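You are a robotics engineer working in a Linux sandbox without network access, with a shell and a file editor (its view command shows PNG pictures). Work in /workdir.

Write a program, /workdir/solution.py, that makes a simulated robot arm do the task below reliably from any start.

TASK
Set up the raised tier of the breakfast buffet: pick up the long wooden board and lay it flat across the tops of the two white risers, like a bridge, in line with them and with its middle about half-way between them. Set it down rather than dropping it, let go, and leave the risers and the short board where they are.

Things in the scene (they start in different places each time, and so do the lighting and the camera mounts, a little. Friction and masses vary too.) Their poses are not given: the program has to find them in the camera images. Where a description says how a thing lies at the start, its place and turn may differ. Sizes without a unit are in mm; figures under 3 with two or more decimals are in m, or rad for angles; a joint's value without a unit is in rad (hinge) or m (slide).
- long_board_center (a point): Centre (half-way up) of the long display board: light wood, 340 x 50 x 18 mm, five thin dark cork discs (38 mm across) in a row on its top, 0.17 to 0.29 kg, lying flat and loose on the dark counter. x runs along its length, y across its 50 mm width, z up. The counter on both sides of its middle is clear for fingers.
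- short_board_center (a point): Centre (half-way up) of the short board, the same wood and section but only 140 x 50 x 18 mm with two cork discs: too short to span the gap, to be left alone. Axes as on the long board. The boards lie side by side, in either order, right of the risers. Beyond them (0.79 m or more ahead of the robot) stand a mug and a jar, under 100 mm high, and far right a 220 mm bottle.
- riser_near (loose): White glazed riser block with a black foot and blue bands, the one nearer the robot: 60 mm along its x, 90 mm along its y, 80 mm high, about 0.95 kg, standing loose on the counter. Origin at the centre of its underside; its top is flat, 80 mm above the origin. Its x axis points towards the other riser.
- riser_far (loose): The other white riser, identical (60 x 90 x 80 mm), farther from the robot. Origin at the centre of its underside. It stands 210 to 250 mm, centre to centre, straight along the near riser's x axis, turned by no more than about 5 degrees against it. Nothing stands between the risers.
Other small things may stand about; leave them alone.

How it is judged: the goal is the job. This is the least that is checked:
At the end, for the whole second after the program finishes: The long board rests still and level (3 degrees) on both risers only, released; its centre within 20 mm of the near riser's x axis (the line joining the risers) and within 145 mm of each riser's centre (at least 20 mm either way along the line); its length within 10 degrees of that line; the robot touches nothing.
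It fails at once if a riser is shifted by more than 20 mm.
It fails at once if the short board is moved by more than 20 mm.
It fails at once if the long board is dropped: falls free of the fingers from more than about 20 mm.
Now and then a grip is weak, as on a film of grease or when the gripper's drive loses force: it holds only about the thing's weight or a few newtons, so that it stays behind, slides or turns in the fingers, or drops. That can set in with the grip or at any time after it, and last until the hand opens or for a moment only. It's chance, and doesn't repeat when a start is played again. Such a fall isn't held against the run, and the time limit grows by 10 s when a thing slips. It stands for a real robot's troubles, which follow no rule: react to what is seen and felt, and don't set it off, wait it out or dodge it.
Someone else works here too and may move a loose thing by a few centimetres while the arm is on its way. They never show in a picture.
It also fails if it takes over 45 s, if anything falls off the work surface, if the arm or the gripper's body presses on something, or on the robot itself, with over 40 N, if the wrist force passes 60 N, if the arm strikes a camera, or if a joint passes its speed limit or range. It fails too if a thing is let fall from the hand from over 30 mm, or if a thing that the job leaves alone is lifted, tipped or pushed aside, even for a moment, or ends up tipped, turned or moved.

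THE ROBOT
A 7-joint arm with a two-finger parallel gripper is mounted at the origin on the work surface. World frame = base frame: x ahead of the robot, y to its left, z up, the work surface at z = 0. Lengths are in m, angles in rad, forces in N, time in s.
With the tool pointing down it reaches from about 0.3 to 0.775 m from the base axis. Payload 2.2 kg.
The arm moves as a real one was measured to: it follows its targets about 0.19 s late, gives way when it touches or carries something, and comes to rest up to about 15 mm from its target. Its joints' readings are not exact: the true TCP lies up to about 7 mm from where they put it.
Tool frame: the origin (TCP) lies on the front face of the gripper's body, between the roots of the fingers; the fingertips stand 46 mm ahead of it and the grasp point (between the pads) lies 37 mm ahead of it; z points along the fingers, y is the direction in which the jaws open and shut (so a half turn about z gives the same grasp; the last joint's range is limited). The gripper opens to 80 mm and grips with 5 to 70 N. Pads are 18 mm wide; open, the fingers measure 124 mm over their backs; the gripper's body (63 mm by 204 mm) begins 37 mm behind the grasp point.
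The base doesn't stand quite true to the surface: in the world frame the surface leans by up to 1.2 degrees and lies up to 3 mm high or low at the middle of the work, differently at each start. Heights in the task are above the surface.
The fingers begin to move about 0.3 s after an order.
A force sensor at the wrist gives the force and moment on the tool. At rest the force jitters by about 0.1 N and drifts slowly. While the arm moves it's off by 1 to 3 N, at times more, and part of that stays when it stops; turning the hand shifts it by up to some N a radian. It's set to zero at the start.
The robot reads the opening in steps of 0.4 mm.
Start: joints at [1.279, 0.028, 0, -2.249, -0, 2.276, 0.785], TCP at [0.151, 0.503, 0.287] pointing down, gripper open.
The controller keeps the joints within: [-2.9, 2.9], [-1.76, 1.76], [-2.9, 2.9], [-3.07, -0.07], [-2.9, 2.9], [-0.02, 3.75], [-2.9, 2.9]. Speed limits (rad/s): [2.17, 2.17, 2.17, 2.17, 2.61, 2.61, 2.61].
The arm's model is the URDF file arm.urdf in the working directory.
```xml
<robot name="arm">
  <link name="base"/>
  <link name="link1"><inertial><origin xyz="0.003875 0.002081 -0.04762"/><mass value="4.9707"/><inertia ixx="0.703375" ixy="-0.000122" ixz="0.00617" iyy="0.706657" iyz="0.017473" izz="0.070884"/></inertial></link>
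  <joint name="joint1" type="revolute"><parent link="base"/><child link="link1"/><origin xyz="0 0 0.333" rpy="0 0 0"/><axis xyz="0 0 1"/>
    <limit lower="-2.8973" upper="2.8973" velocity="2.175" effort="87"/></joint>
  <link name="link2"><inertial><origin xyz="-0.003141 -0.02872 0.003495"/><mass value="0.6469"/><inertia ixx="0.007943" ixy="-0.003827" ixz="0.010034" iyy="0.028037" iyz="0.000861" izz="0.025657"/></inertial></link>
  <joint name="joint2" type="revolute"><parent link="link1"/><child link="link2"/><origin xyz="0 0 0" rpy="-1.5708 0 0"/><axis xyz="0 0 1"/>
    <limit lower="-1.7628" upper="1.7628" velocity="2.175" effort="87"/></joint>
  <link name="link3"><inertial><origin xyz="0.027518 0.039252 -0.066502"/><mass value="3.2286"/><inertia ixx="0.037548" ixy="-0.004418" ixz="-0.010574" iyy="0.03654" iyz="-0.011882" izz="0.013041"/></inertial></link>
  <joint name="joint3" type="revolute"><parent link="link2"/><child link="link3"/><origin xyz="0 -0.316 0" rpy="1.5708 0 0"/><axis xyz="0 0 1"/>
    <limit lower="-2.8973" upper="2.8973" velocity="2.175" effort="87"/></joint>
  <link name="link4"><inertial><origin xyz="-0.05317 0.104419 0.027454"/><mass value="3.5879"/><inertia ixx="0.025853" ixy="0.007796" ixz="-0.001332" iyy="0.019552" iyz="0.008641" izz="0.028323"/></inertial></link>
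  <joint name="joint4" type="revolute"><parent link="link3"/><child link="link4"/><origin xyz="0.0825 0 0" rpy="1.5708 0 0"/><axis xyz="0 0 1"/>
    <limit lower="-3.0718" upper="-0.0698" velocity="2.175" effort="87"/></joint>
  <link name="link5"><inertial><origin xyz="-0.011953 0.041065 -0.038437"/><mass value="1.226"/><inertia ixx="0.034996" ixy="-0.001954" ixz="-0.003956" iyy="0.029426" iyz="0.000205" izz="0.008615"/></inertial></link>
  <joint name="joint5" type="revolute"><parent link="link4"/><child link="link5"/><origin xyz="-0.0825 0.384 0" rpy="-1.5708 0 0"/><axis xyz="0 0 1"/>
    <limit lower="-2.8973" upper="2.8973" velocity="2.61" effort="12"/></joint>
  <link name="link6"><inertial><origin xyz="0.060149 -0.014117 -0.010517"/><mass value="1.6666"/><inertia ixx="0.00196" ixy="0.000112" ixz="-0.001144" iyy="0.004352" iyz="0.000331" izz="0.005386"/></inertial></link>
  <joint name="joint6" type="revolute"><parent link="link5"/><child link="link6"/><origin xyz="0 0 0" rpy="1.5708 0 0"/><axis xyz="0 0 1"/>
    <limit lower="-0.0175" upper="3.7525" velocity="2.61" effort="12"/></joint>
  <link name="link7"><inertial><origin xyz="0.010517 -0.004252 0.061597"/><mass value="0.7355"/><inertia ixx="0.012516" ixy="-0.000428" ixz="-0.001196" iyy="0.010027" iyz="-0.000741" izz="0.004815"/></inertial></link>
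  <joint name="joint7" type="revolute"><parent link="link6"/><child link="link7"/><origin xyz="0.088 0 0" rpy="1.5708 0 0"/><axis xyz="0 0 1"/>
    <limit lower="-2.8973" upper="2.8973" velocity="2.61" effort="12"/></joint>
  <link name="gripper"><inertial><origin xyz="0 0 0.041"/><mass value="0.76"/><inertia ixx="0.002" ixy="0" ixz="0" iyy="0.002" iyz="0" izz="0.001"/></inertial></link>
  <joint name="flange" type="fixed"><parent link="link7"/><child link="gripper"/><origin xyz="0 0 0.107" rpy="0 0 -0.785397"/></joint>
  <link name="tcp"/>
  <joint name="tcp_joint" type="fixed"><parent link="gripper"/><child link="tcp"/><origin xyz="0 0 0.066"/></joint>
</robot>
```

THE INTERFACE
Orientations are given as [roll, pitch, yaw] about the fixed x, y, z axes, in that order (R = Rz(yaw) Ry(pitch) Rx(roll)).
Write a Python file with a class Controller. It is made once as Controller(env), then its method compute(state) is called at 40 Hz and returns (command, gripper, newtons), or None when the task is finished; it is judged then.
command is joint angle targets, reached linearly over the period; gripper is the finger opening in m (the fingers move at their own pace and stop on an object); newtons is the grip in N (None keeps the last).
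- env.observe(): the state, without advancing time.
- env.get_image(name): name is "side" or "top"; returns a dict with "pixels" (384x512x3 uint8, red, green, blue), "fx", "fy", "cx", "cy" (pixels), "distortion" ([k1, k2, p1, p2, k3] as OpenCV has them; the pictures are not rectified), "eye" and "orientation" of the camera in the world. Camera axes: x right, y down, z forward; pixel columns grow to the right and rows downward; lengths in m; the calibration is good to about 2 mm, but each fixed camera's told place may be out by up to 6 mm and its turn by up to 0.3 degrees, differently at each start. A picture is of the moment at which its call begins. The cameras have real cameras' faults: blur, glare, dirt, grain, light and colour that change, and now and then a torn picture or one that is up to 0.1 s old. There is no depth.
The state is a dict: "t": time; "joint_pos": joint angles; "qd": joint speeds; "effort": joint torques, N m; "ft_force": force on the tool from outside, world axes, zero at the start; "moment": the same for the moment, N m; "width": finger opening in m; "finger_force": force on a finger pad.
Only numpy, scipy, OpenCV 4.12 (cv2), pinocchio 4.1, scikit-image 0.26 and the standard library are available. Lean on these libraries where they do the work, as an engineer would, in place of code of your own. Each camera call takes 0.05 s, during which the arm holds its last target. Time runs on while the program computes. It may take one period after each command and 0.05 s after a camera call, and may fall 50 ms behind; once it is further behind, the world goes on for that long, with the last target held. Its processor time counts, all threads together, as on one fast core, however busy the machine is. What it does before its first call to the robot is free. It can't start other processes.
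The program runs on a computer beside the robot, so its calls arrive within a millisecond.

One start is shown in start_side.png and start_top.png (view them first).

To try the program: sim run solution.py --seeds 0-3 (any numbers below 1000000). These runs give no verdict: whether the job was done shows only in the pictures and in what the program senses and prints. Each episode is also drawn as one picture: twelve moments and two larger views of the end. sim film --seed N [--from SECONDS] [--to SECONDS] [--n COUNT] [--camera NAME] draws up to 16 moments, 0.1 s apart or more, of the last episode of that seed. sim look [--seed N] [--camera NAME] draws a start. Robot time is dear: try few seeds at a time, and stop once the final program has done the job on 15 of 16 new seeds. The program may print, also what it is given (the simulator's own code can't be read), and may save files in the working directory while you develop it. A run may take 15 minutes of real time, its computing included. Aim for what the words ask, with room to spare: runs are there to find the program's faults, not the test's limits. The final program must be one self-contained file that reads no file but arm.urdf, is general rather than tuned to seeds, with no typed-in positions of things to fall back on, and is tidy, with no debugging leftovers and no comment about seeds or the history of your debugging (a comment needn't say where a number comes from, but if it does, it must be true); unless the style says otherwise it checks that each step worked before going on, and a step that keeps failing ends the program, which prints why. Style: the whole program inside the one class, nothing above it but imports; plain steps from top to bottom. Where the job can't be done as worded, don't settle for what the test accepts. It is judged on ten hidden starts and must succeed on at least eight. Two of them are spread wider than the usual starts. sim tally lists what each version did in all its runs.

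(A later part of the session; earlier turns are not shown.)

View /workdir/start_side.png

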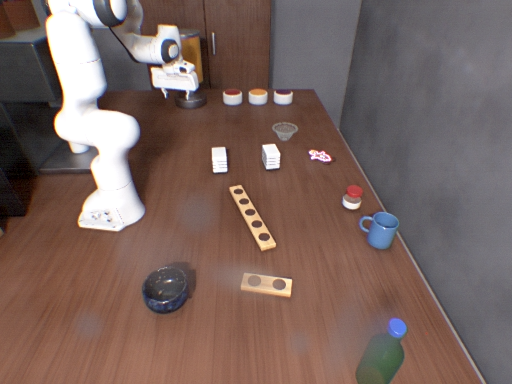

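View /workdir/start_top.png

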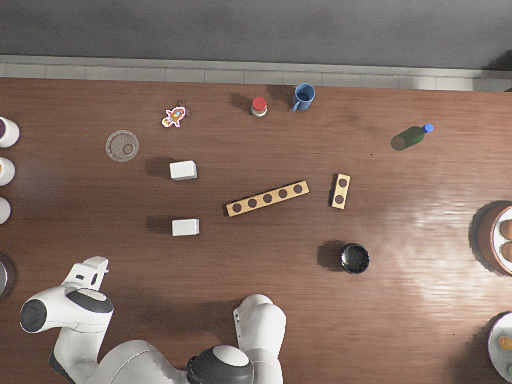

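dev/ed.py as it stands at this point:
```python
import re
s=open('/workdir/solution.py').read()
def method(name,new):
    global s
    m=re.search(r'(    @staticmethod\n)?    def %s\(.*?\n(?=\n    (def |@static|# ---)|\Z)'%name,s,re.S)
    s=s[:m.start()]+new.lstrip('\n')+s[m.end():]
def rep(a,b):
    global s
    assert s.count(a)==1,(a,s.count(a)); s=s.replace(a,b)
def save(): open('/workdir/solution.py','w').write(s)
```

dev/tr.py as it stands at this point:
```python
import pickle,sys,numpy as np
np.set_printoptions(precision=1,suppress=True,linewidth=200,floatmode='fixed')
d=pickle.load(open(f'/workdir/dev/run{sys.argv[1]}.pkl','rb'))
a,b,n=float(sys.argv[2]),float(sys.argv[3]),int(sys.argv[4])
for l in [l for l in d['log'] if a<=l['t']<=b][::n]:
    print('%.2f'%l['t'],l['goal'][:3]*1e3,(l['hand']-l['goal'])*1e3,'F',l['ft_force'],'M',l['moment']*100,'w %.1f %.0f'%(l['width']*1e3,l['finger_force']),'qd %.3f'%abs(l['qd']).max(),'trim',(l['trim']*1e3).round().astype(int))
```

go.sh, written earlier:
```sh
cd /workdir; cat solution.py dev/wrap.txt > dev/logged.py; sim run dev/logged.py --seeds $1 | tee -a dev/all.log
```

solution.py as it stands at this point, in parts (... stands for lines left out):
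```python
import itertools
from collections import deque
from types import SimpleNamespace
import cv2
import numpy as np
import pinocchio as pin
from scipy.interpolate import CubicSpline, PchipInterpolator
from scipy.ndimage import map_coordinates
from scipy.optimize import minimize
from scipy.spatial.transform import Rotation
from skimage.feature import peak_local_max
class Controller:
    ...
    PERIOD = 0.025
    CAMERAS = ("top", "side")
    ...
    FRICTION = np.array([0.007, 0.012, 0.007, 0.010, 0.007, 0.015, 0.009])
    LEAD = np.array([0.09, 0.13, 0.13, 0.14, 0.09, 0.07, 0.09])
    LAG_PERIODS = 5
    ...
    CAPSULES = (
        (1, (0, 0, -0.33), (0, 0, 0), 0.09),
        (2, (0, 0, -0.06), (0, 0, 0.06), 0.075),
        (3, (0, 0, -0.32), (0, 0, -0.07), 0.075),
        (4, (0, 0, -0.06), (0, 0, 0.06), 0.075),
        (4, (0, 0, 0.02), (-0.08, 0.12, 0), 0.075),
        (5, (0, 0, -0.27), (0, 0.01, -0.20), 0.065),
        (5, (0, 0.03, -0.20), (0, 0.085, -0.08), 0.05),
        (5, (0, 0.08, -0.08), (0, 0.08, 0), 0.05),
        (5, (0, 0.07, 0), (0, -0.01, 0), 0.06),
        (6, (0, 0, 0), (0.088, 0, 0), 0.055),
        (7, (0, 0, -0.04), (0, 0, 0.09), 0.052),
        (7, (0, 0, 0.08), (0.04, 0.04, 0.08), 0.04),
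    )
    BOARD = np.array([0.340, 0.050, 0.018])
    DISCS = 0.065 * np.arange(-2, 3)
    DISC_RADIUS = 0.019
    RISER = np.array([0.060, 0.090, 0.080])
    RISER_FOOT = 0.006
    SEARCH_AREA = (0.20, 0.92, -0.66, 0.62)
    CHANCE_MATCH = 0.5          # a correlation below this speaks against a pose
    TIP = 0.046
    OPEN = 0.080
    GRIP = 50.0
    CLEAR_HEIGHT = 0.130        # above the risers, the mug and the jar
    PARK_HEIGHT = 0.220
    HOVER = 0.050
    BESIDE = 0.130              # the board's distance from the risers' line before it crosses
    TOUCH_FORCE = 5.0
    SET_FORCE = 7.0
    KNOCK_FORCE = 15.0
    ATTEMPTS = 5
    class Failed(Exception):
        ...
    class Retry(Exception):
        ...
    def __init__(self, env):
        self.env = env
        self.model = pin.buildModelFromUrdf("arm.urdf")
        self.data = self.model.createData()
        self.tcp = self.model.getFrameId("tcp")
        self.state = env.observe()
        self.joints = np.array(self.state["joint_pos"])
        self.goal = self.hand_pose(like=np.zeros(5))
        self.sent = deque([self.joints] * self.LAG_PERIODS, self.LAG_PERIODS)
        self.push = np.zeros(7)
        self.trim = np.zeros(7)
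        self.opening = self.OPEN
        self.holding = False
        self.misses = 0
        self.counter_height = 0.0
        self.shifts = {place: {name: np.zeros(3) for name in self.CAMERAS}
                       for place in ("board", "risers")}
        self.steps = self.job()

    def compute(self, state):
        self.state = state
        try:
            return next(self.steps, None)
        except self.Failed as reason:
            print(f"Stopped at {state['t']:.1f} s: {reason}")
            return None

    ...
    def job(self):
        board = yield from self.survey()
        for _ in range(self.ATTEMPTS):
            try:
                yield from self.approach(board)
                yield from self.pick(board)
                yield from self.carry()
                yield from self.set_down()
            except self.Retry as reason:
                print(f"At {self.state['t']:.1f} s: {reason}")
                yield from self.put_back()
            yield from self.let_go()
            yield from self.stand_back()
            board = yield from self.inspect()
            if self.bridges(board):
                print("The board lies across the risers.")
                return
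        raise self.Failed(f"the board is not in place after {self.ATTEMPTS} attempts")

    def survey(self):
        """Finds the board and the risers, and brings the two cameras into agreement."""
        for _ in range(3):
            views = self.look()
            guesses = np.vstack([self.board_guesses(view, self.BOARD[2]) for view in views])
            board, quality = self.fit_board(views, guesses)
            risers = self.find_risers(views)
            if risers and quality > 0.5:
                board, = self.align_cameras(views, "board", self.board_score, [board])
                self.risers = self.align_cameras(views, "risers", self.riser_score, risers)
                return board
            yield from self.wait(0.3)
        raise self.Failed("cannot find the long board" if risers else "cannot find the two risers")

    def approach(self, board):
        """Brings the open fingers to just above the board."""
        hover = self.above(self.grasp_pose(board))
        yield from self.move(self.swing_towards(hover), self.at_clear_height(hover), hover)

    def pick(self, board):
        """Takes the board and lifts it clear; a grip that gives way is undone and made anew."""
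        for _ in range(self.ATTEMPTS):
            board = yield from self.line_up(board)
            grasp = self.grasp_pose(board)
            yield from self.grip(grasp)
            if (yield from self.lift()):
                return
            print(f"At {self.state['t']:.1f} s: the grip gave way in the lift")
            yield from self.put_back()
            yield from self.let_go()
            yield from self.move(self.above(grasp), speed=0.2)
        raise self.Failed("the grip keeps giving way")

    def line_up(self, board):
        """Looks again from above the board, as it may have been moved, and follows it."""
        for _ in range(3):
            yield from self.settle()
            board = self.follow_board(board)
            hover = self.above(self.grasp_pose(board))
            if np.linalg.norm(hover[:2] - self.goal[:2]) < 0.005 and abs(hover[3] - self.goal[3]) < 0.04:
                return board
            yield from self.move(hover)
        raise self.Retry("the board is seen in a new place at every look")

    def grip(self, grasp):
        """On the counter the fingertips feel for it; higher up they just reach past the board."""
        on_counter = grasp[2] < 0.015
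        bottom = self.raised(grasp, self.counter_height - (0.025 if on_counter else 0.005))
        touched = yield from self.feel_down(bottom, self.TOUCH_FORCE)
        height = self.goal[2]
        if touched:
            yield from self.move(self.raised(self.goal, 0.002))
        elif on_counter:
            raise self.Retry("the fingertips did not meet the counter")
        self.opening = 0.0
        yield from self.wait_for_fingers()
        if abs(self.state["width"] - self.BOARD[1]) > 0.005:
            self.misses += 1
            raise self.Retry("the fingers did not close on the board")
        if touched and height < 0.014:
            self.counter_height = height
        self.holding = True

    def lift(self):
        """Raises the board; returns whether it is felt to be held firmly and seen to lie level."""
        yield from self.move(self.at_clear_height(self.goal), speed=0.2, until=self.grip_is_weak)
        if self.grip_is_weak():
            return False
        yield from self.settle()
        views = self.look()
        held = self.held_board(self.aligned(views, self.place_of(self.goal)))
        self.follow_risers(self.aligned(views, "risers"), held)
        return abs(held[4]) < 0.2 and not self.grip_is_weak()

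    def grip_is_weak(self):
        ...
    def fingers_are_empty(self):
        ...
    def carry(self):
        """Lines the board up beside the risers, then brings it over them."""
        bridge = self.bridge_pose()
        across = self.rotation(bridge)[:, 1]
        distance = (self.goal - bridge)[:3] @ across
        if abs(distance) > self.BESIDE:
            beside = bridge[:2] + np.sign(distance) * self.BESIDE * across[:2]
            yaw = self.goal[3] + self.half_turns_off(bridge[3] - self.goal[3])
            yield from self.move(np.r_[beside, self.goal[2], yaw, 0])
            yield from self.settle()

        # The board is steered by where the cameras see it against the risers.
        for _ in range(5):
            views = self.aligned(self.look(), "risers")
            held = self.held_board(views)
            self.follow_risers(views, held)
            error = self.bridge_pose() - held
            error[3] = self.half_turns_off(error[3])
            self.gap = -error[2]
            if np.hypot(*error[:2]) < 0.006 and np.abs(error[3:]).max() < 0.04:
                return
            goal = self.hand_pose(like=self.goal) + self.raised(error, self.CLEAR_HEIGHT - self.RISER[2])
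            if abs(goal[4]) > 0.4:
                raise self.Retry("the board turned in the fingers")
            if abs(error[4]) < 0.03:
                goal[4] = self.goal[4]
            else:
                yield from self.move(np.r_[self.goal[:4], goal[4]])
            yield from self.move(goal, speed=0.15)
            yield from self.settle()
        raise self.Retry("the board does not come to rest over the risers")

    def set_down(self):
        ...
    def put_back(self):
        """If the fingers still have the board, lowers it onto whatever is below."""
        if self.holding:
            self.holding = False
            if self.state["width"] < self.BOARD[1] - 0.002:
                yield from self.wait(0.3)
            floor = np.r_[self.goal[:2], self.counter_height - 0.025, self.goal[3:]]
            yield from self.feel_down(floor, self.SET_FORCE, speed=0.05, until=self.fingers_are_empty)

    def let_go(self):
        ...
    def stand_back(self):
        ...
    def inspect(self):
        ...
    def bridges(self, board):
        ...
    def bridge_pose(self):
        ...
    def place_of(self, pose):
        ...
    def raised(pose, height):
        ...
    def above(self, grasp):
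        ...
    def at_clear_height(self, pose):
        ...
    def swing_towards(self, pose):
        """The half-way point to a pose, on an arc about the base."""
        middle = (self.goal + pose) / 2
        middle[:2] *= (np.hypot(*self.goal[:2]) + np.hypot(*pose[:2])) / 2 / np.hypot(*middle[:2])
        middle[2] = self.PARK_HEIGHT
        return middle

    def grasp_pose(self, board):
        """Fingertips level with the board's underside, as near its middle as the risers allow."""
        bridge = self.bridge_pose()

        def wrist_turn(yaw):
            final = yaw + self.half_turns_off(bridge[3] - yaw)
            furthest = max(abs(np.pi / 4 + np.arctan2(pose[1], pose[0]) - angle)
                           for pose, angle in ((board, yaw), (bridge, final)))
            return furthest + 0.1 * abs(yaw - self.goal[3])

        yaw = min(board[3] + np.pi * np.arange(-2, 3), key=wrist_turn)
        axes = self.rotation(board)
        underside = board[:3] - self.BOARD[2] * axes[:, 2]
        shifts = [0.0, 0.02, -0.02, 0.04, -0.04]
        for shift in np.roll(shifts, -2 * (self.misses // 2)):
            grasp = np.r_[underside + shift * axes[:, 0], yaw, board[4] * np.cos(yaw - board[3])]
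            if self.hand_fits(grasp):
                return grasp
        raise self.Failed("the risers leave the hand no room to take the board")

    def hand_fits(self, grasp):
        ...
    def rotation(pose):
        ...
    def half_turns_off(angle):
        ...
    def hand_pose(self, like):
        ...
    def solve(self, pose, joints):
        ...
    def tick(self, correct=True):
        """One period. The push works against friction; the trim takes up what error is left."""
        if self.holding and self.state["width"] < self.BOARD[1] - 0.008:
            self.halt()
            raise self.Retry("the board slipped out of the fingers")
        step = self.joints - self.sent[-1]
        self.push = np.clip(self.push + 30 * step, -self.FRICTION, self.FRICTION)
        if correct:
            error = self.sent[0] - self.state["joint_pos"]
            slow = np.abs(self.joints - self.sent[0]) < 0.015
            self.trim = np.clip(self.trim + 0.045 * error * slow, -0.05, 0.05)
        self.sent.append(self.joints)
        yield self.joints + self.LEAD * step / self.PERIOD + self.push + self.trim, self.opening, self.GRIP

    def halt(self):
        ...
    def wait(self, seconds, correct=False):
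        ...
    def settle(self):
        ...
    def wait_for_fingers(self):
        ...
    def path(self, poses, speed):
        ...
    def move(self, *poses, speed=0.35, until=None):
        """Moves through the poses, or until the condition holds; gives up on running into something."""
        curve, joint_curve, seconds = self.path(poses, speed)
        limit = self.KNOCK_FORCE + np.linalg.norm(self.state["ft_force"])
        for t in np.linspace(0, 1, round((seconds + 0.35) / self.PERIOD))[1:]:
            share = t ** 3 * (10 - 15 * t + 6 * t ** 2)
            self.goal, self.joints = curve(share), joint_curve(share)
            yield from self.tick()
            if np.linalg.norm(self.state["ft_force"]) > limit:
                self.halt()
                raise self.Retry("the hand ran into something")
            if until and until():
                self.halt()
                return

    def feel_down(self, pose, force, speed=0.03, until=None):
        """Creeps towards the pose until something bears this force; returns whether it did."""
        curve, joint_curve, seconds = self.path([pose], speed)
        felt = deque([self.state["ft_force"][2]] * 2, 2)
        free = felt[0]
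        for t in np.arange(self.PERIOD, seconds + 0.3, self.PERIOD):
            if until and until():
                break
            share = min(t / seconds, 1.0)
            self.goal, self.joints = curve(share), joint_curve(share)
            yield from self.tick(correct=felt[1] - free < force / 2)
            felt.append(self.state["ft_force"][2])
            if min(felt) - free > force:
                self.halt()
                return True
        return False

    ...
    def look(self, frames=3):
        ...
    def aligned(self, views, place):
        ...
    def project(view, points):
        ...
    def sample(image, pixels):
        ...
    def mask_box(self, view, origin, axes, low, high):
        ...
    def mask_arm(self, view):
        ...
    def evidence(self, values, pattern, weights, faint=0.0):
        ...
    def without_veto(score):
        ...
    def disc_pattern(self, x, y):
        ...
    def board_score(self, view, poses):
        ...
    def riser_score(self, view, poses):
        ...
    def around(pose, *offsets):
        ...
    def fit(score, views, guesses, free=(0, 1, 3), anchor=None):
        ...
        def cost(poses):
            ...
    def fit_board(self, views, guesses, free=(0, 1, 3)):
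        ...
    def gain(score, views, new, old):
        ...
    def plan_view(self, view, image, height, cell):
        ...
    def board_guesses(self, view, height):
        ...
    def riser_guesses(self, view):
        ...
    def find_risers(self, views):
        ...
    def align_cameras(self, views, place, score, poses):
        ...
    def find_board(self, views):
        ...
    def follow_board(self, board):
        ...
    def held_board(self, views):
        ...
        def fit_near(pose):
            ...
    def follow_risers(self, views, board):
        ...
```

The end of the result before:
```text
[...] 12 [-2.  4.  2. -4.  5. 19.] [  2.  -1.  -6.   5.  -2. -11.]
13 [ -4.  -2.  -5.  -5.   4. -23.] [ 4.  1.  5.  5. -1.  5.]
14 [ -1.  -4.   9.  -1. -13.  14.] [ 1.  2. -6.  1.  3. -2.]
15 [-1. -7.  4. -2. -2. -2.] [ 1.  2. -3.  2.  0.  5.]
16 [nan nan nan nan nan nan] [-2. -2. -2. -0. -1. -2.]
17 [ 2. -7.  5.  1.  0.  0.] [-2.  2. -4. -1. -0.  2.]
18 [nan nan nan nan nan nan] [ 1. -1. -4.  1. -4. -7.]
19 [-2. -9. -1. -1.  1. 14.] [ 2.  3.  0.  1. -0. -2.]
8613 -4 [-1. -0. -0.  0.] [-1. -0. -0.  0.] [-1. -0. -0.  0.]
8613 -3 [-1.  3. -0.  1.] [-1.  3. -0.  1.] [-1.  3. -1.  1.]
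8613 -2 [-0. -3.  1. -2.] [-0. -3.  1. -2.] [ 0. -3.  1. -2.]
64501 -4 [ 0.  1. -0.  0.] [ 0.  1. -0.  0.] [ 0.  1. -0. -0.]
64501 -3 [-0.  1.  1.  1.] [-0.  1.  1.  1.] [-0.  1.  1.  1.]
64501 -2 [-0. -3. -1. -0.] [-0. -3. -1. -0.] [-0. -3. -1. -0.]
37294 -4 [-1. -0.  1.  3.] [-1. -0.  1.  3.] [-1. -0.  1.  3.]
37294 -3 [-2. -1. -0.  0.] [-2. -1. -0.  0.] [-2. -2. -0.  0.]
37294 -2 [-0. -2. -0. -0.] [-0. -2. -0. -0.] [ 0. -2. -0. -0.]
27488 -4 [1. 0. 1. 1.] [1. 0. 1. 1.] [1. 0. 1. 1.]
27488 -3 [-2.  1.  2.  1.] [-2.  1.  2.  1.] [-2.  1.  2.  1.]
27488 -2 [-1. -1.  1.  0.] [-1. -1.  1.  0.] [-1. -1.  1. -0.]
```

```bash
cd /workdir; sh dev/go.sh 20-27 | grep -v -e "held-hand" -e feel
```

```text
seed 20: ran (25.97 s, 1.57 s of it while the program computed)
  peaks (forces smoothed over 0.04 s; joint_speed as a share of its limit): {'wrist_N': 10.79, 'joint_speed': 0.53}; upsets: ['long_board was moved 26 mm at 3.5 s']
  printed:
    tag 361
    0.30 survey [ 0.54  -0.275  0.018  1.386  0.   ] [ 0.558  0.155  0.098 -0.085  0.   ]
    6.15 follow [-0.021  0.016  0.     0.005  0.   ] [0.15 0.47]
    7.82 follow [ 0.    -0.     0.    -0.006  0.   ] [0.17 0.55]
    24.40 find [ 0.561  0.158  0.096 -0.076  0.   ] 0.90 err [ 0.003  0.003 -0.002  0.009  0.   ]
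    The board lies across the risers.
seed 21: ran (23.42 s, 1.57 s of it while the program computed)
  peaks (forces smoothed over 0.04 s; joint_speed as a share of its limit): {'wrist_N': 10.78, 'joint_speed': 0.47}
  printed:
    tag 83476
    0.30 survey [ 0.603 -0.071  0.018  0.081  0.   ] [ 0.545  0.196  0.098 -0.215  0.   ]
    5.82 follow [ 0.     0.001  0.    -0.006  0.   ] [0.13 0.59]
    21.87 find [ 0.546  0.198  0.095 -0.205  0.   ] 0.87 err [ 0.001  0.002 -0.003  0.01   0.   ]
    The board lies across the risers.
seed 22: ran (24.34 s, 1.49 s of it while the program computed)
  peaks (forces smoothed over 0.04 s; joint_speed as a share of its limit): {'wrist_N': 8.71, 'joint_speed': 0.53}
  printed:
    tag 87625
    0.30 survey [ 0.492 -0.356  0.018  1.221  0.   ] [0.546 0.132 0.098 0.121 0.   ]
    6.34 follow [ 0.  0.  0. -0.  0.] [0.17 0.47]
    22.77 find [0.547 0.133 0.097 0.115 0.   ] 0.88 err [ 0.001  0.001 -0.001 -0.006  0.   ]
    The board lies across the risers.
seed 23: ran (25.38 s, 1.71 s of it while the program computed)
  peaks (forces smoothed over 0.04 s; joint_speed as a share of its limit): {'wrist_N': 9.26, 'joint_speed': 0.54}; upsets: ['long_board was moved 27 mm at 3.5 s']
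  printed:
    tag 15983
    0.30 survey [ 0.642 -0.043  0.018 -1.043  0.   ] [ 0.495  0.259  0.098 -0.207  0.   ]
    6.42 follow [ 0.022  0.016  0.    -0.     0.   ] [0.06 0.48]
    8.08 follow [-0.    -0.     0.     0.004  0.   ] [0.15 0.48]
    23.82 find [ 0.495  0.259  0.097 -0.207  0.   ] 0.88 err [ 0.     0.    -0.001 -0.     0.   ]
    The board lies across the risers.
seed 24: ran (26.71 s, 1.73 s of it while the program computed)
  peaks (forces smoothed over 0.04 s; joint_speed as a share of its limit): {'wrist_N': 9.44, 'joint_speed': 0.49}; upsets: ['long_board was moved 35 mm at 3.9 s']
  printed:
    tag 7325
    0.30 survey [ 0.546 -0.327  0.018 -0.79   0.   ] [0.473 0.343 0.098 0.143 0.   ]
    6.51 follow [-0.031 -0.014  0.    -0.003  0.   ] [0.02 0.6 ]
    8.03 follow [-0.001  0.     0.     0.007  0.   ] [0.03 0.5 ]
    25.12 find [0.476 0.348 0.098 0.147 0.   ] 0.91 err [ 0.003  0.006 -0.     0.004  0.   ]
    The board lies across the risers.
seed 25: ran (24.18 s, 1.58 s of it while the program computed)
  peaks (forces smoothed over 0.04 s; joint_speed as a share of its limit): {'wrist_N': 11.21, 'joint_speed': 0.52}
  printed:
    tag 82463
    0.30 survey [ 0.538 -0.066  0.018 -1.444  0.   ] [0.507 0.224 0.098 0.134 0.   ]
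    5.92 follow [-0.     0.     0.     0.003  0.   ] [0.19 0.52]
    22.59 find [0.508 0.226 0.097 0.124 0.   ] 0.90 err [ 0.001  0.002 -0.001 -0.011  0.   ]
    The board lies across the risers.
seed 26: ran (24.32 s, 1.52 s of it while the program computed)
  peaks (forces smoothed over 0.04 s; joint_speed as a share of its limit): {'wrist_N': 12.05, 'joint_speed': 0.5}
  printed:
    tag 36788
    0.30 survey [ 0.489 -0.199  0.018  0.718  0.   ] [ 0.542  0.224  0.098 -0.034  0.   ]
    6.44 follow [0. 0. 0. 0. 0.] [0.27 0.47]
    22.76 find [ 0.544  0.225  0.097 -0.033  0.   ] 0.90 err [ 0.002  0.001 -0.001  0.001  0.   ]
    The board lies across the risers.
seed 27: ran (26.34 s, 1.72 s of it while the program computed)
  peaks (forces smoothed over 0.04 s; joint_speed as a share of its limit): {'wrist_N': 9.59, 'joint_speed': 0.5}; upsets: ['long_board was moved 32 mm at 4.0 s']
  printed:
    tag 47476
    0.30 survey [ 0.497 -0.375  0.018 -0.518  0.   ] [ 0.499  0.271  0.098 -0.117  0.   ]
    6.70 follow [-0.027  0.018  0.     0.003  0.   ] [0.13 0.52]
    8.47 follow [ 0.    -0.     0.    -0.002  0.   ] [0.18 0.5 ]
    24.77 find [ 0.501  0.274  0.098 -0.107  0.   ] 0.89 err [ 0.002  0.003 -0.     0.01   0.   ]
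    The board lies across the risers.
seed 20 drawn, picture: /workdir/pics/film_41_20.png
seed 21 drawn, picture: /workdir/pics/film_41_21.png
seed 22 drawn, picture: /workdir/pics/film_41_22.png
seed 23 drawn, picture: /workdir/pics/film_41_23.png
seed 24 drawn, picture: /workdir/pics/film_41_24.png
seed 25 drawn, picture: /workdir/pics/film_41_25.png
seed 26 drawn, picture: /workdir/pics/film_41_26.png
seed 27 drawn, picture: /workdir/pics/film_41_27.png
8 run
```

```bash
cd /workdir/dev; python3 - <<'E'
from ed import *
rep('''            if abs(goal[4]) > 0.4:
''','''            if abs(goal[4]) > 0.4 or (abs(error[4]) > 0.1 and self.grip_is_weak()):
''')
save()
E
cd ..; cat > dev/inj.txt <<'E'

B2=Controller
class Controller(B2):
    done=False; fake=MODE=='weak'
    def grip_is_weak(s):
        if s.fake and s.goal[2]>0.03: s.fake=False; s.until=s.state['t']+0.2
        return s.state['t']<getattr(s,'until',0) or super().grip_is_weak()
    def carry(s):
        if s.done or MODE=='weak': return (yield from super().carry())
        s.done=True; b=s.bridge_pose(); R=s.rotation(b); yaw=s.goal[3]+s.half_turns_off(b[3]-s.goal[3]); sg=np.cos(yaw-b[3])
        if MODE=='beside':
            yield from s.move(np.r_[(b[:3]-0.095*R[:,1]+0.03*R[:,0])[:2],s.goal[2],yaw,0])
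        if MODE=='lean':
            p=(b[:3]-0.2*R[:,0])[:2]
            yield from s.move(np.r_[p-0.13*R[:2,1],s.goal[2],yaw,0])
            yield from s.move(np.r_[p,s.goal[2],yaw,0],np.r_[p,s.goal[2],yaw,-sg*0.38]); yield from s.settle()
        raise s.Retry('injected '+MODE)
E
for m in weak:21 beside:22 lean:25; do (cat solution.py dev/wrap.txt; echo "MODE='${m%:*}'"; cat dev/inj.txt) > dev/inj_${m%:*}.py; sim run dev/inj_${m%:*}.py --seeds ${m#*:}; done
```

```text
seed 21: ran (30.49 s, 1.74 s of it while the program computed)
  peaks (forces smoothed over 0.04 s; joint_speed as a share of its limit): {'wrist_N': 21.73, 'joint_speed': 0.47}
  printed:
    tag 83476
    0.30 survey [ 0.603 -0.071  0.018  0.081  0.   ] [ 0.545  0.196  0.098 -0.215  0.   ]
    5.87 follow [ 0.     0.001  0.    -0.008  0.   ] [0.13 0.59]
    7.72 feel True [ 0.602 -0.071  0.004  0.068 -0.001]
    At 9.1 s: the grip gave way in the lift
    9.47 feel True [ 0.604 -0.071  0.004  0.068 -0.008]
    12.09 follow [ 0.001  0.007  0.    -0.     0.   ] [0.15 0.57]
    12.97 follow [0. 0. 0. 0. 0.] [0.13 0.59]
    14.86 feel True [ 0.604 -0.063  0.004  0.072 -0.001]
    18.11 held-hand [-0.002  0.011  0.009  0.     0.012] [0.14 0.54] to bridge [ 0.053 -0.248  0.043  0.284  0.02 ] w 0.0496
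    20.46 held-hand [-0.001  0.008  0.013  0.     0.018] [0.16 0.59] to bridge [-0.029 -0.12   0.048 -0.009  0.015] w 0.0496
    22.88 held-hand [-0.002  0.01   0.011  0.     0.021] [0.16 0.53] to bridge [-0.     0.001  0.047 -0.     0.022] w 0.0496
    25.10 feel True [ 0.549  0.189  0.084 -0.215 -0.008]
    28.90 find [ 0.546  0.199  0.095 -0.205  0.   ] 0.87 err [ 0.001  0.003 -0.003  0.01   0.   ]
    The board lies across the risers.
seed 21 drawn, picture: /workdir/pics/film_42_21.png
1 run
seed 22: ran (39.37 s, 2.04 s of it while the program computed)
  peaks (forces smoothed over 0.04 s; joint_speed as a share of its limit): {'wrist_N': 11.06, 'joint_speed': 0.53}
  printed:
    tag 87625
    0.30 survey [ 0.492 -0.356  0.018  1.221  0.   ] [0.546 0.132 0.098 0.121 0.   ]
    6.39 follow [ 0.  0.  0. -0.  0.] [0.17 0.47]
    8.22 feel True [ 0.493 -0.356  0.003  1.218  0.   ]
    11.47 held-hand [0.    0.001 0.008 0.    0.038] [0.19 0.4 ] to bridge [-0.056 -0.486  0.041  1.094  0.036] w 0.0496
    At 14.2 s: injected beside
    17.12 feel True [ 0.591  0.041  0.     0.121 -0.007]
    20.94 find [0.588 0.045 0.016 0.126 0.   ] 0.88 err [ 0.042 -0.088 -0.082  0.006  0.   ]
    24.36 follow [ 0.001  0.001  0.    -0.009  0.   ] [0.01 0.5 ]
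    26.36 feel True [ 0.588  0.045  0.     0.113 -0.001]
    29.61 held-hand [-0.     0.004  0.015  0.     0.009] [0.03 0.5 ] to bridge [ 0.039 -0.085  0.044 -0.007  0.016] w 0.0496
    30.09 held-hand [0.001 0.005 0.015 0.    0.006] [0.04 0.5 ] to bridge [ 0.04  -0.084  0.044 -0.007  0.013] w 0.0496
    31.93 held-hand [-0.     0.006  0.014  0.     0.006] [0.09 0.5 ] to bridge [-0.     0.     0.049 -0.     0.006] w 0.0496
    34.17 feel True [ 0.548  0.128  0.081  0.122 -0.007]
    37.80 find [0.547 0.132 0.096 0.131 0.   ] 0.88 err [ 0.    -0.001 -0.002  0.01   0.   ]
    The board lies across the risers.
seed 22 drawn, picture: /workdir/pics/film_43_22.png
1 run
seed 25: ran (25.88 s, 0.91 s of it while the program computed)
  peaks (forces smoothed over 0.04 s; joint_speed as a share of its limit): {'wrist_N': 11.23, 'joint_speed': 0.52}
  printed:
    tag 82463
    0.30 survey [ 0.538 -0.066  0.018 -1.444  0.   ] [0.507 0.224 0.098 0.134 0.   ]
    5.92 follow [-0.     0.     0.     0.003  0.   ] [0.19 0.52]
    7.73 feel True [ 0.536 -0.066  0.003  1.698  0.   ]
    10.98 held-hand [-0.001  0.001  0.012  0.     0.015] [0.19 0.42] to bridge [ 0.025 -0.289  0.045  1.563  0.014] w 0.0496
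    At 24.6 s: injected lean
    Stopped at 24.6 s: the arm cannot reach [0.309 0.198 0.075]
seed 25 drawn, picture: /workdir/pics/film_44_25.png
1 run
```

```bash
cd /workdir/dev; python3 - <<'E'
from ed import *
rep('''            if until and until():
                self.halt()
                return
''','''            if until and until():
                return
''')
rep('''            self.halt()
            raise self.Retry("the board slipped''','''            raise self.Retry("the board slipped''')
rep('''            if self.state["width"] < self.BOARD[1] - 0.002:
                yield from self.wait(0.3)
''','''            yield from self.wait(0.3)
''')
method('pick','''
    def pick(self, board):
        """Takes the board and lifts it clear; a grip that misses or gives way is made anew."""
        misses = 0
        for _ in range(self.ATTEMPTS):
            board = yield from self.line_up(board, misses)
            grasp = self.grasp_pose(board, misses)
            if not (yield from self.grip(grasp)):
                self.say("the fingers did not close on the board")
                misses += 1
            elif (yield from self.lift()):
                return
            else:
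                self.say("the grip gave way in the lift")
                yield from self.put_back()
            yield from self.let_go()
            yield from self.move(self.above(self.grasp_pose(board, misses)), speed=0.2)
        raise self.Failed(f"no firm grip on the board in {self.ATTEMPTS} tries")
''')
rep("def line_up(self, board):","def line_up(self, board, misses):")
rep('''            hover = self.above(self.grasp_pose(board))
            if np''','''            hover = self.above(self.grasp_pose(board, misses))
            if np''')
rep('''"""On the counter the fingertips feel for it; higher up they just reach past the board."""
''','''"""Lowers the fingers and closes them; returns whether they have the board.

        The fingertips feel for the counter, or just reach past a board that lies higher up.
        """
''')
rep('''            self.misses += 1
            raise self.Retry("the fingers did not close on the board")
''','''            return False
''')
rep('''        self.holding = True
''','''        self.holding = True
        return True
''')
rep("        self.misses = 0\n","")
rep('''                print(f"At {self.state['t']:.1f} s: {reason}")
''','''                self.say(reason)
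''')
rep('''            print(f"Stopped at {state['t']:.1f} s: {reason}")
            return None
''','''            self.say(f"giving up: {reason}")
            return None

    def say(self, news):
        print(f"{self.state['t']:.1f} s: {news}")
''')
rep('print("The board lies across the risers.")','self.say("the board lies across the risers")')
rep('''    def grasp_pose(self, board):
        """Fingertips level with the board's underside, as near its middle as the risers allow."""
''','''    def grasp_pose(self, board, misses=0):
        """Fingertips level with the board's underside, as near its middle as the risers allow.

        After a miss it tries a little to either side, then further along the board.
        """
''')
rep('''        axes = self.rotation(board)
        underside = board[:3] - self.BOARD[2] * axes[:, 2]
        shifts = [0.0, 0.02, -0.02, 0.04, -0.04]
        for shift in np.roll(shifts, -2 * (self.misses // 2)):
            grasp = np.r_[underside + shift * axes[:, 0], yaw, board[4] * np.cos(yaw - board[3])]
''','''        pose = np.r_[board[:3], yaw, board[4] * np.cos(yaw - board[3])]
        along, across = [(0, 0), (0, 0.012), (0, -0.012), (0.03, 0), (-0.03, 0)][misses % 5]
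        for shift in (along, 0.0, 0.02, -0.02, 0.04, -0.04):
            grasp = pose + np.r_[self.rotation(pose) @ [shift, across, -self.BOARD[2]], 0, 0]
''')
save()
E
cd ..; python3 - <<'E'
s=open('dev/inj.txt').read()
a=s.index("            p=(b[:3]-0.2"); b=s.index("        raise s.Retry")
s=s[:a]+'''            p=s.risers[1][:2]-0.14*R[:2,1]; yaw=s.goal[3]+s.half_turns_off(b[3]+np.pi/2-s.goal[3]); sg=np.sin(yaw-b[3])
            yield from s.move(np.r_[p,s.goal[2],yaw,-sg*0.3],np.r_[p,0.075,yaw,-sg*0.3])
'''+s[b:]
s=s.replace("if s.done or MODE=='weak'","if s.done or MODE in('weak','miss')")
s+='''    def grasp_pose(s,b,m=0):
        g=super().grasp_pose(b,m)
        return g+np.r_[0.021*s.rotation(g)[:,1],0,0] if MODE=='miss' else g
'''
open('dev/inj.txt','w').write(s)
E
for m in weak:21 miss:26 lean:25; do (cat solution.py dev/wrap.txt; echo "MODE='${m%:*}'"; cat dev/inj.txt) > dev/inj_${m%:*}.py; sim run dev/inj_${m%:*}.py --seeds ${m#*:}; done
```

```text
seed 21: ran (31.81 s, 1.81 s of it while the program computed)
  peaks (forces smoothed over 0.04 s; joint_speed as a share of its limit): {'wrist_N': 10.76, 'joint_speed': 0.47}
  printed:
    tag 83476
    0.30 survey [ 0.603 -0.071  0.018  0.081  0.   ] [ 0.545  0.196  0.098 -0.215  0.   ]
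    5.89 follow [ 0.     0.001  0.    -0.006  0.   ] [0.13 0.59]
    7.75 feel True [ 0.602 -0.071  0.004  0.068 -0.001]
    9.2 s: the grip gave way in the lift
    10.22 feel True [ 0.602 -0.071  0.005  0.068 -0.003]
    12.85 follow [-0.001  0.008  0.    -0.003  0.   ] [0.16 0.58]
    14.11 follow [-0.     0.     0.    -0.001  0.   ] [0.12 0.61]
    16.07 feel True [ 0.602 -0.062  0.004  0.069 -0.001]
    19.32 held-hand [-0.001  0.011  0.009  0.     0.011] [0.15 0.53] to bridge [ 0.052 -0.248  0.043  0.282  0.019] w 0.0496
    21.69 held-hand [-0.     0.008  0.012  0.     0.014] [0.16 0.59] to bridge [-0.028 -0.121  0.047 -0.004  0.01 ] w 0.0496
    24.18 held-hand [-0.002  0.01   0.011  0.     0.018] [0.17 0.55] to bridge [-0.     0.     0.048 -0.001  0.019] w 0.0496
    26.43 feel True [ 0.548  0.189  0.084 -0.216 -0.008]
    30.23 find [ 0.546  0.198  0.095 -0.21   0.   ] 0.87 err [ 0.001  0.002 -0.003  0.005  0.   ]
    30.2 s: the board lies across the risers
seed 21 drawn, picture: /workdir/pics/film_45_21.png
1 run
seed 26: ran (38.48 s, 1.2 s of it while the program computed)
  peaks (forces smoothed over 0.04 s; joint_speed as a share of its limit): {'wrist_N': 7.54, 'joint_speed': 0.49}
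  printed:
    tag 36788
    0.30 survey [ 0.489 -0.199  0.018  0.718  0.   ] [ 0.542  0.224  0.098 -0.034  0.   ]
    6.62 follow [0.    0.    0.    0.002 0.   ] [0.31 0.48]
    8.06 feel True [ 0.474 -0.182  0.019  0.72  -0.003]
    9.8 s: the fingers did not close on the board
    12.81 follow [ 0.028 -0.03   0.     0.005  0.   ] [0.47 0.85]
    14.61 follow [0.001 0.001 0.    0.001 0.   ] [0.3  0.49]
    15.99 feel True [ 0.496 -0.199  0.019  0.734 -0.003]
    17.7 s: the fingers did not close on the board
    20.54 follow [ 0.001 -0.001  0.     0.001  0.   ] [0.26 0.46]
    21.92 feel True [ 0.513 -0.222  0.019  0.727 -0.002]
    23.6 s: the fingers did not close on the board
    26.37 follow [ 0.002 -0.001  0.     0.004  0.   ] [0.27 0.52]
    27.69 feel True [ 0.529 -0.196  0.019  0.724 -0.   ]
    29.4 s: the fingers did not close on the board
    32.19 follow [ 0.001 -0.001  0.    -0.008  0.   ] [0.35 0.45]
    33.58 feel True [ 0.488 -0.233  0.019  0.729 -0.003]
    35.3 s: the fingers did not close on the board
    37.2 s: giving up: no firm grip on the board in 5 tries
seed 26 drawn, picture: /workdir/pics/film_46_26.png
1 run
seed 25: ran (40.79 s, 2.09 s of it while the program computed)
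  peaks (forces smoothed over 0.04 s; joint_speed as a share of its limit): {'wrist_N': 11.22, 'joint_speed': 0.52}
  printed:
    tag 82463
    0.30 survey [ 0.538 -0.066  0.018 -1.444  0.   ] [0.507 0.224 0.098 0.134 0.   ]
    5.93 follow [-0.     0.     0.     0.002  0.   ] [0.19 0.52]
    7.75 feel True [ 0.536 -0.066  0.003  1.698  0.   ]
    11.00 held-hand [-0.001  0.     0.013  0.     0.014] [0.19 0.43] to bridge [ 0.026 -0.289  0.046  1.564  0.012] w 0.0496
    12.9 s: injected lean
    13.91 feel True [ 0.646  0.1    0.053  1.703 -0.302]
    18.06 find [ 0.647  0.096  0.062 -1.433  0.306] 0.91 err [ 0.14  -0.129 -0.036 -1.568  0.306]
    22.84 follow [ 0.    -0.     0.     0.001  0.   ] [0.12 0.51]
    25.04 feel False [ 0.646  0.101  0.043  1.709 -0.306]
    27.97 held-hand [-0.001  0.003  0.017  0.     0.042] [0.24 0.33] to bridge [ 0.136 -0.122  0.049  1.574  0.045] w 0.0496
    30.96 held-hand [0.002 0.006 0.023 0.    0.022] [0.11 0.56] to bridge [ 0.019 -0.122  0.058  3.139  0.022] w 0.0496
    33.48 held-hand [0.001 0.005 0.024 0.    0.018] [0.16 0.53] to bridge [ 0.    -0.002  0.05   3.138  0.019] w 0.0496
    35.58 feel True [0.507 0.219 0.074 3.279 0.   ]
    39.21 find [0.508 0.226 0.097 0.128 0.   ] 0.91 err [ 0.002  0.001 -0.001 -0.007  0.   ]
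    39.2 s: the board lies across the risers
seed 25 drawn, picture: /workdir/pics/film_47_25.png
1 run
```

```bash
cd /workdir; cat > dev/bias.py <<'E'
import re,numpy as np
np.set_printoptions(precision=1,suppress=True)
f=lambda s:np.array(s.split(),float)
R=[]
for blk in open('dev/all.log').read().split('\nseed ')[1:]:
    g=re.findall(r'feel True \[(.*?)\]',blk); h=re.findall(r'held-hand \[(.*?)\]',blk)
    if not g or not h: continue
    g0=f(g[0]); h0=f(h[0]); h1=f(h[-1]); y=g0[3]; y2=f(g[-1])[3]
    n=lambda y:np.array([-np.sin(y),np.cos(y)])*np.sign(np.cos(y))
    print(blk[:3],g0[:3]*1e3,'yaw %.2f'%y,h0[:2]*1e3,'lat %.1f'%(h0[:2]@n(y)*1e3),'| at risers lat %.1f'%(h1[:2]@n(y2)*1e3))
E
python3 dev/bias.py; python3 dev/tr.py 36788 20.5 22.3 4| sed 's/ trim.*//'; python3 dev/tr.py 36788 7.8 10 4| sed 's/ trim.*//'; sim film --seed 26 --from 21.5 --to 23 --n 4
```

```text
1:  [ 432. -316.    4.] yaw -1.16 [-23.  65.] lat 4.7 | at risers lat 6.0
2:  [562. -23.   1.] yaw 0.83 [5. 6.] lat 0.4 | at risers lat 9.8
3:  [ 571. -353.   -1.] yaw 0.84 [7. 3.] lat -3.2 | at risers lat 1.0
4:  [ 581. -125.    6.] yaw -0.77 [ 7. -8.] lat -0.9 | at risers lat -3.1
3:  [ 570. -348.   -0.] yaw 0.85 [6. 4.] lat -1.9 | at risers lat 3.0
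4:  [ 578. -138.    6.] yaw -0.79 [1. 1.] lat 1.4 | at risers lat 3.0
5:  [ 355. -295.   -5.] yaw -0.67 [2. 4.] lat 4.4 | at risers lat 7.0
6:  [505.   4.   4.] yaw -0.19 [0. 6.] lat 5.9 | at risers lat 6.4
7:  [ 439. -385.   -4.] yaw 0.82 [-1.  2.] lat 2.1 | at risers lat 4.1
8:  [ 471. -139.    2.] yaw -0.88 [1. 2.] lat 2.0 | at risers lat 0.4
9:  [ 520. -201.    3.] yaw 1.50 [ 3. -2.] lat -3.1 | at risers lat 7.1
10: [ 507. -179.    2.] yaw 0.47 [-3.  6.] lat 6.7 | at risers lat 7.7
20: [ 519. -259.    7.] yaw 1.39 [3. 1.] lat -2.8 | at risers lat 1.1
21: [602. -71.   4.] yaw 0.07 [-0. 10.] lat 10.0 | at risers lat 9.6
22: [ 493. -356.    3.] yaw 1.22 [-0.  1.] lat 0.3 | at risers lat 4.4
23: [664. -28.   7.] yaw 2.10 [-4.  1.] lat -3.0 | at risers lat -1.2
24: [ 514. -340.   -2.] yaw -0.78 [2. 4.] lat 4.2 | at risers lat 7.9
25: [536. -66.   3.] yaw 1.70 [-1.  1.] lat -0.9 | at risers lat 5.1
26: [ 489. -199.    1.] yaw 0.72 [-4.  5.] lat 6.4 | at risers lat 3.7
27: [ 471. -357.   -1.] yaw -0.52 [1. 4.] lat 4.0 | at risers lat 4.6
20.64 [ 512.6 -221.4   48.5] [-1.3 -0.5  2.6 -0.3 -0.8] F [ 0.0 -0.1  0.1] M [1.2 2.1 0.5] w 79.9 0 qd 0.001
20.74 [ 512.6 -221.4   45.5] [-1.9 -0.2  4.5 -0.3  0.0] F [0.4 0.0 0.3] M [ 0.4 -2.0  0.6] w 79.9 0 qd 0.077
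20.84 [ 512.7 -221.4   42.5] [-5.0  1.1  0.9 -0.3  4.8] F [ 0.7 -0.9  0.2] M [ 1.7  1.9 -0.0] w 79.9 0 qd 0.143
20.94 [ 512.7 -221.5   39.5] [-7.4  2.3 -3.4 -0.3  7.8] F [-0.4 -0.8  0.3] M [ 0.5  1.0 -0.3] w 79.9 0 qd 0.135
21.04 [ 512.7 -221.5   36.5] [-8.4  2.9 -5.8 -0.2  8.3] F [ 0.1  0.1 -0.1] M [ 0.4 -0.4 -0.2] w 79.9 0 qd 0.101
21.14 [ 512.8 -221.6   33.5] [-8.2  3.0 -5.9  0.1  7.4] F [0.0 0.6 0.1] M [ 0.6  0.5 -0.5] w 79.9 0 qd 0.069
21.24 [ 512.8 -221.6   30.5] [-6.9  2.7 -4.1  0.4  5.9] F [-0.2  0.1 -0.4] M [ 1.2 -0.1  0.1] w 79.9 0 qd 0.047
21.34 [ 512.8 -221.6   27.5] [-5.3  2.2 -1.7  0.6  4.2] F [-0.2  0.3  0.4] M [ 0.3 -0.7 -0.9] w 79.9 0 qd 0.040
21.44 [ 512.9 -221.7   24.5] [-3.8  1.7  0.6  0.7  2.7] F [-0.3 -0.2 -0.1] M [ 0.8 -0.1  0.4] w 79.9 0 qd 0.047
21.54 [ 512.9 -221.7   21.5] [-2.7  1.3  2.2  0.8  1.4] F [-0.4 -0.5 -0.3] M [ 0.2 -0.1 -0.2] w 79.9 0 qd 0.056
21.64 [ 513.0 -221.8   18.5] [-2.0  1.0  3.1  0.7  0.6] F [-0.0 -0.0  0.0] M [ 1.5 -0.1  0.3] w 79.9 0 qd 0.069
21.74 [ 513.0 -221.8   15.6] [-1.3  0.8  3.8  0.7 -0.3] F [-3.2  0.4  9.1] M [-16.6  48.2  -7.0] w 79.9 5 qd 0.095
21.84 [ 513.0 -221.9   12.6] [-0.4  0.5  6.8  0.7 -1.7] F [-1.1  0.9  4.4] M [ 2.8 23.3 -3.4] w 79.9 2 qd 0.024
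21.94 [ 513.0 -221.5   19.3] [ 0.1 -0.0 -0.1  0.1 -0.3] F [-2.0  1.2  6.7] M [ 1.8 30.8 -3.7] w 79.9 3 qd 0.035
22.04 [ 513.0 -221.5   20.0] [ 0.7 -0.3 -0.6  0.0 -1.2] F [-0.7  0.2  2.1] M [ 2.5 15.3 -2.0] w 79.9 1 qd 0.011
22.14 [ 513.0 -221.5   20.9] [ 1.8 -0.8 -0.9  0.0 -2.1] F [-0.0  0.2 -0.5] M [ 4.1  6.6 -0.7] w 79.9 0 qd 0.048
22.24 [ 513.0 -221.5   21.2] [ 2.9 -1.3 -0.1  0.0 -3.2] F [-0.2  0.0  0.5] M [2.1 0.6 0.1] w 79.9 0 qd 0.018
7.81 [ 475.6 -183.0   16.3] [-3.1  1.2  4.1  1.1  0.2] F [ 0.3  0.4 -0.2] M [1.9 2.1 0.1] w 79.9 0 qd 0.071
7.91 [ 475.6 -183.0   13.3] [-2.4  0.9  5.7  1.0 -1.3] F [-1.8  1.0  4.3] M [-4.0 28.1 -4.8] w 79.9 3 qd 0.022
8.01 [ 475.6 -183.0   10.3] [-1.8  0.7  8.5  1.0 -2.3] F [-1.6  0.7  5.1] M [-3.1 26.8 -3.8] w 79.9 3 qd 0.029
8.11 [ 474.2 -182.5   18.9] [ 0.3 -0.1 -0.2  0.0 -0.7] F [-2.2  1.0  7.5] M [-5.0 31.0 -5.0] w 79.9 4 qd 0.041
8.21 [ 474.2 -182.5   19.6] [ 0.7 -0.3 -0.9  0.0 -1.5] F [-1.4  0.2  3.5] M [-2.6 19.2 -3.4] w 79.9 2 qd 0.002
8.31 [ 474.2 -182.5   20.5] [ 2.0 -0.8 -0.8 -0.4 -2.9] F [ 0.2 -0.2  0.0] M [ 2.6  4.6 -0.1] w 79.9 0 qd 0.036
8.41 [ 474.2 -182.5   20.8] [ 2.2 -0.9 -0.3 -2.8 -3.2] F [-0.1  0.1  0.1] M [ 2.0  0.7 -1.0] w 79.9 0 qd 0.037
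8.51 [ 474.2 -182.5   20.8] [ 0.5 -0.2 -1.2 -3.6 -1.1] F [ 0.0  0.3 -0.1] M [2.8 3.8 0.6] w 79.9 0 qd 0.024
8.61 [ 474.2 -182.5   20.8] [-0.6  0.2 -1.8 -3.6 -0.0] F [ 0.6 -0.2  0.5] M [-4.1 -9.5  2.1] w 79.9 0 qd 0.008
8.71 [ 474.2 -182.5   20.8] [-0.6  0.3 -1.8 -3.6 -0.0] F [ 0.5 -0.3  0.6] M [-3.1 -8.4  1.8] w 79.9 0 qd 0.001
8.81 [ 474.2 -182.5   20.8] [-0.7  0.2 -1.8 -3.7  0.0] F [ 0.4 -0.4  0.5] M [-7.4 -7.4  0.4] w 76.0 0 qd 0.003
8.91 [ 474.2 -182.5   20.8] [-0.7  0.2 -1.8 -3.7  0.1] F [ 0.3 -0.4  0.5] M [-7.4 -6.3  0.1] w 66.9 0 qd 0.001
9.01 [ 474.2 -182.5   20.8] [-0.7  0.2 -1.8 -3.8  0.1] F [ 0.2 -0.4  0.5] M [-7.0 -6.1  0.1] w 56.7 0 qd 0.001
9.11 [ 474.2 -182.5   20.8] [-0.7  0.1 -1.8 -3.8  0.1] F [ 0.4 -0.6  0.5] M [-7.4 -6.4  1.0] w 46.8 0 qd 0.003
9.21 [ 474.2 -182.5   20.8] [-0.7  0.2 -1.8 -3.8  0.1] F [ 0.2 -0.5  0.5] M [-7.1 -6.3  0.5] w 37.0 0 qd 0.002
9.31 [ 474.2 -182.5   20.8] [-0.7  0.1 -1.8 -3.8  0.1] F [ 0.3 -0.5  0.4] M [-6.7 -5.9  0.6] w 26.8 0 qd 0.002
9.41 [ 474.2 -182.5   20.8] [-0.7  0.2 -1.8 -3.8  0.1] F [ 0.4 -0.6  0.3] M [-6.1 -6.0  0.1] w 16.9 0 qd 0.002
9.51 [ 474.2 -182.5   20.8] [-0.7  0.2 -1.8 -3.8  0.1] F [ 0.4 -0.5  0.2] M [-3.4 -4.0  0.6] w 6.7 0 qd 0.002
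9.61 [ 474.2 -182.5   20.8] [-0.7  0.1 -1.8 -3.8  0.1] F [ 0.3 -0.3  0.2] M [-2.6 -2.2  0.8] w 1.1 0 qd 0.002
9.71 [ 474.2 -182.5   20.8] [-0.7  0.2 -1.8 -3.8  0.1] F [ 0.1 -0.3  0.1] M [-3.0 -3.0  0.7] w 0.4 0 qd 0.004
9.81 [ 474.2 -182.5   20.8] [-0.7  0.1 -1.8 -3.8  0.0] F [ 0.4 -0.5  0.3] M [-2.4 -2.4 -0.0] w 0.4 0 qd 0.002
9.91 [ 474.2 -182.5   20.8] [-0.7  0.2 -1.8 -3.8  0.1] F [ 0.4 -0.3  0.3] M [-2.2 -2.2  0.7] w 0.4 0 qd 0.002
picture: /workdir/pics/part_1_26.png
```

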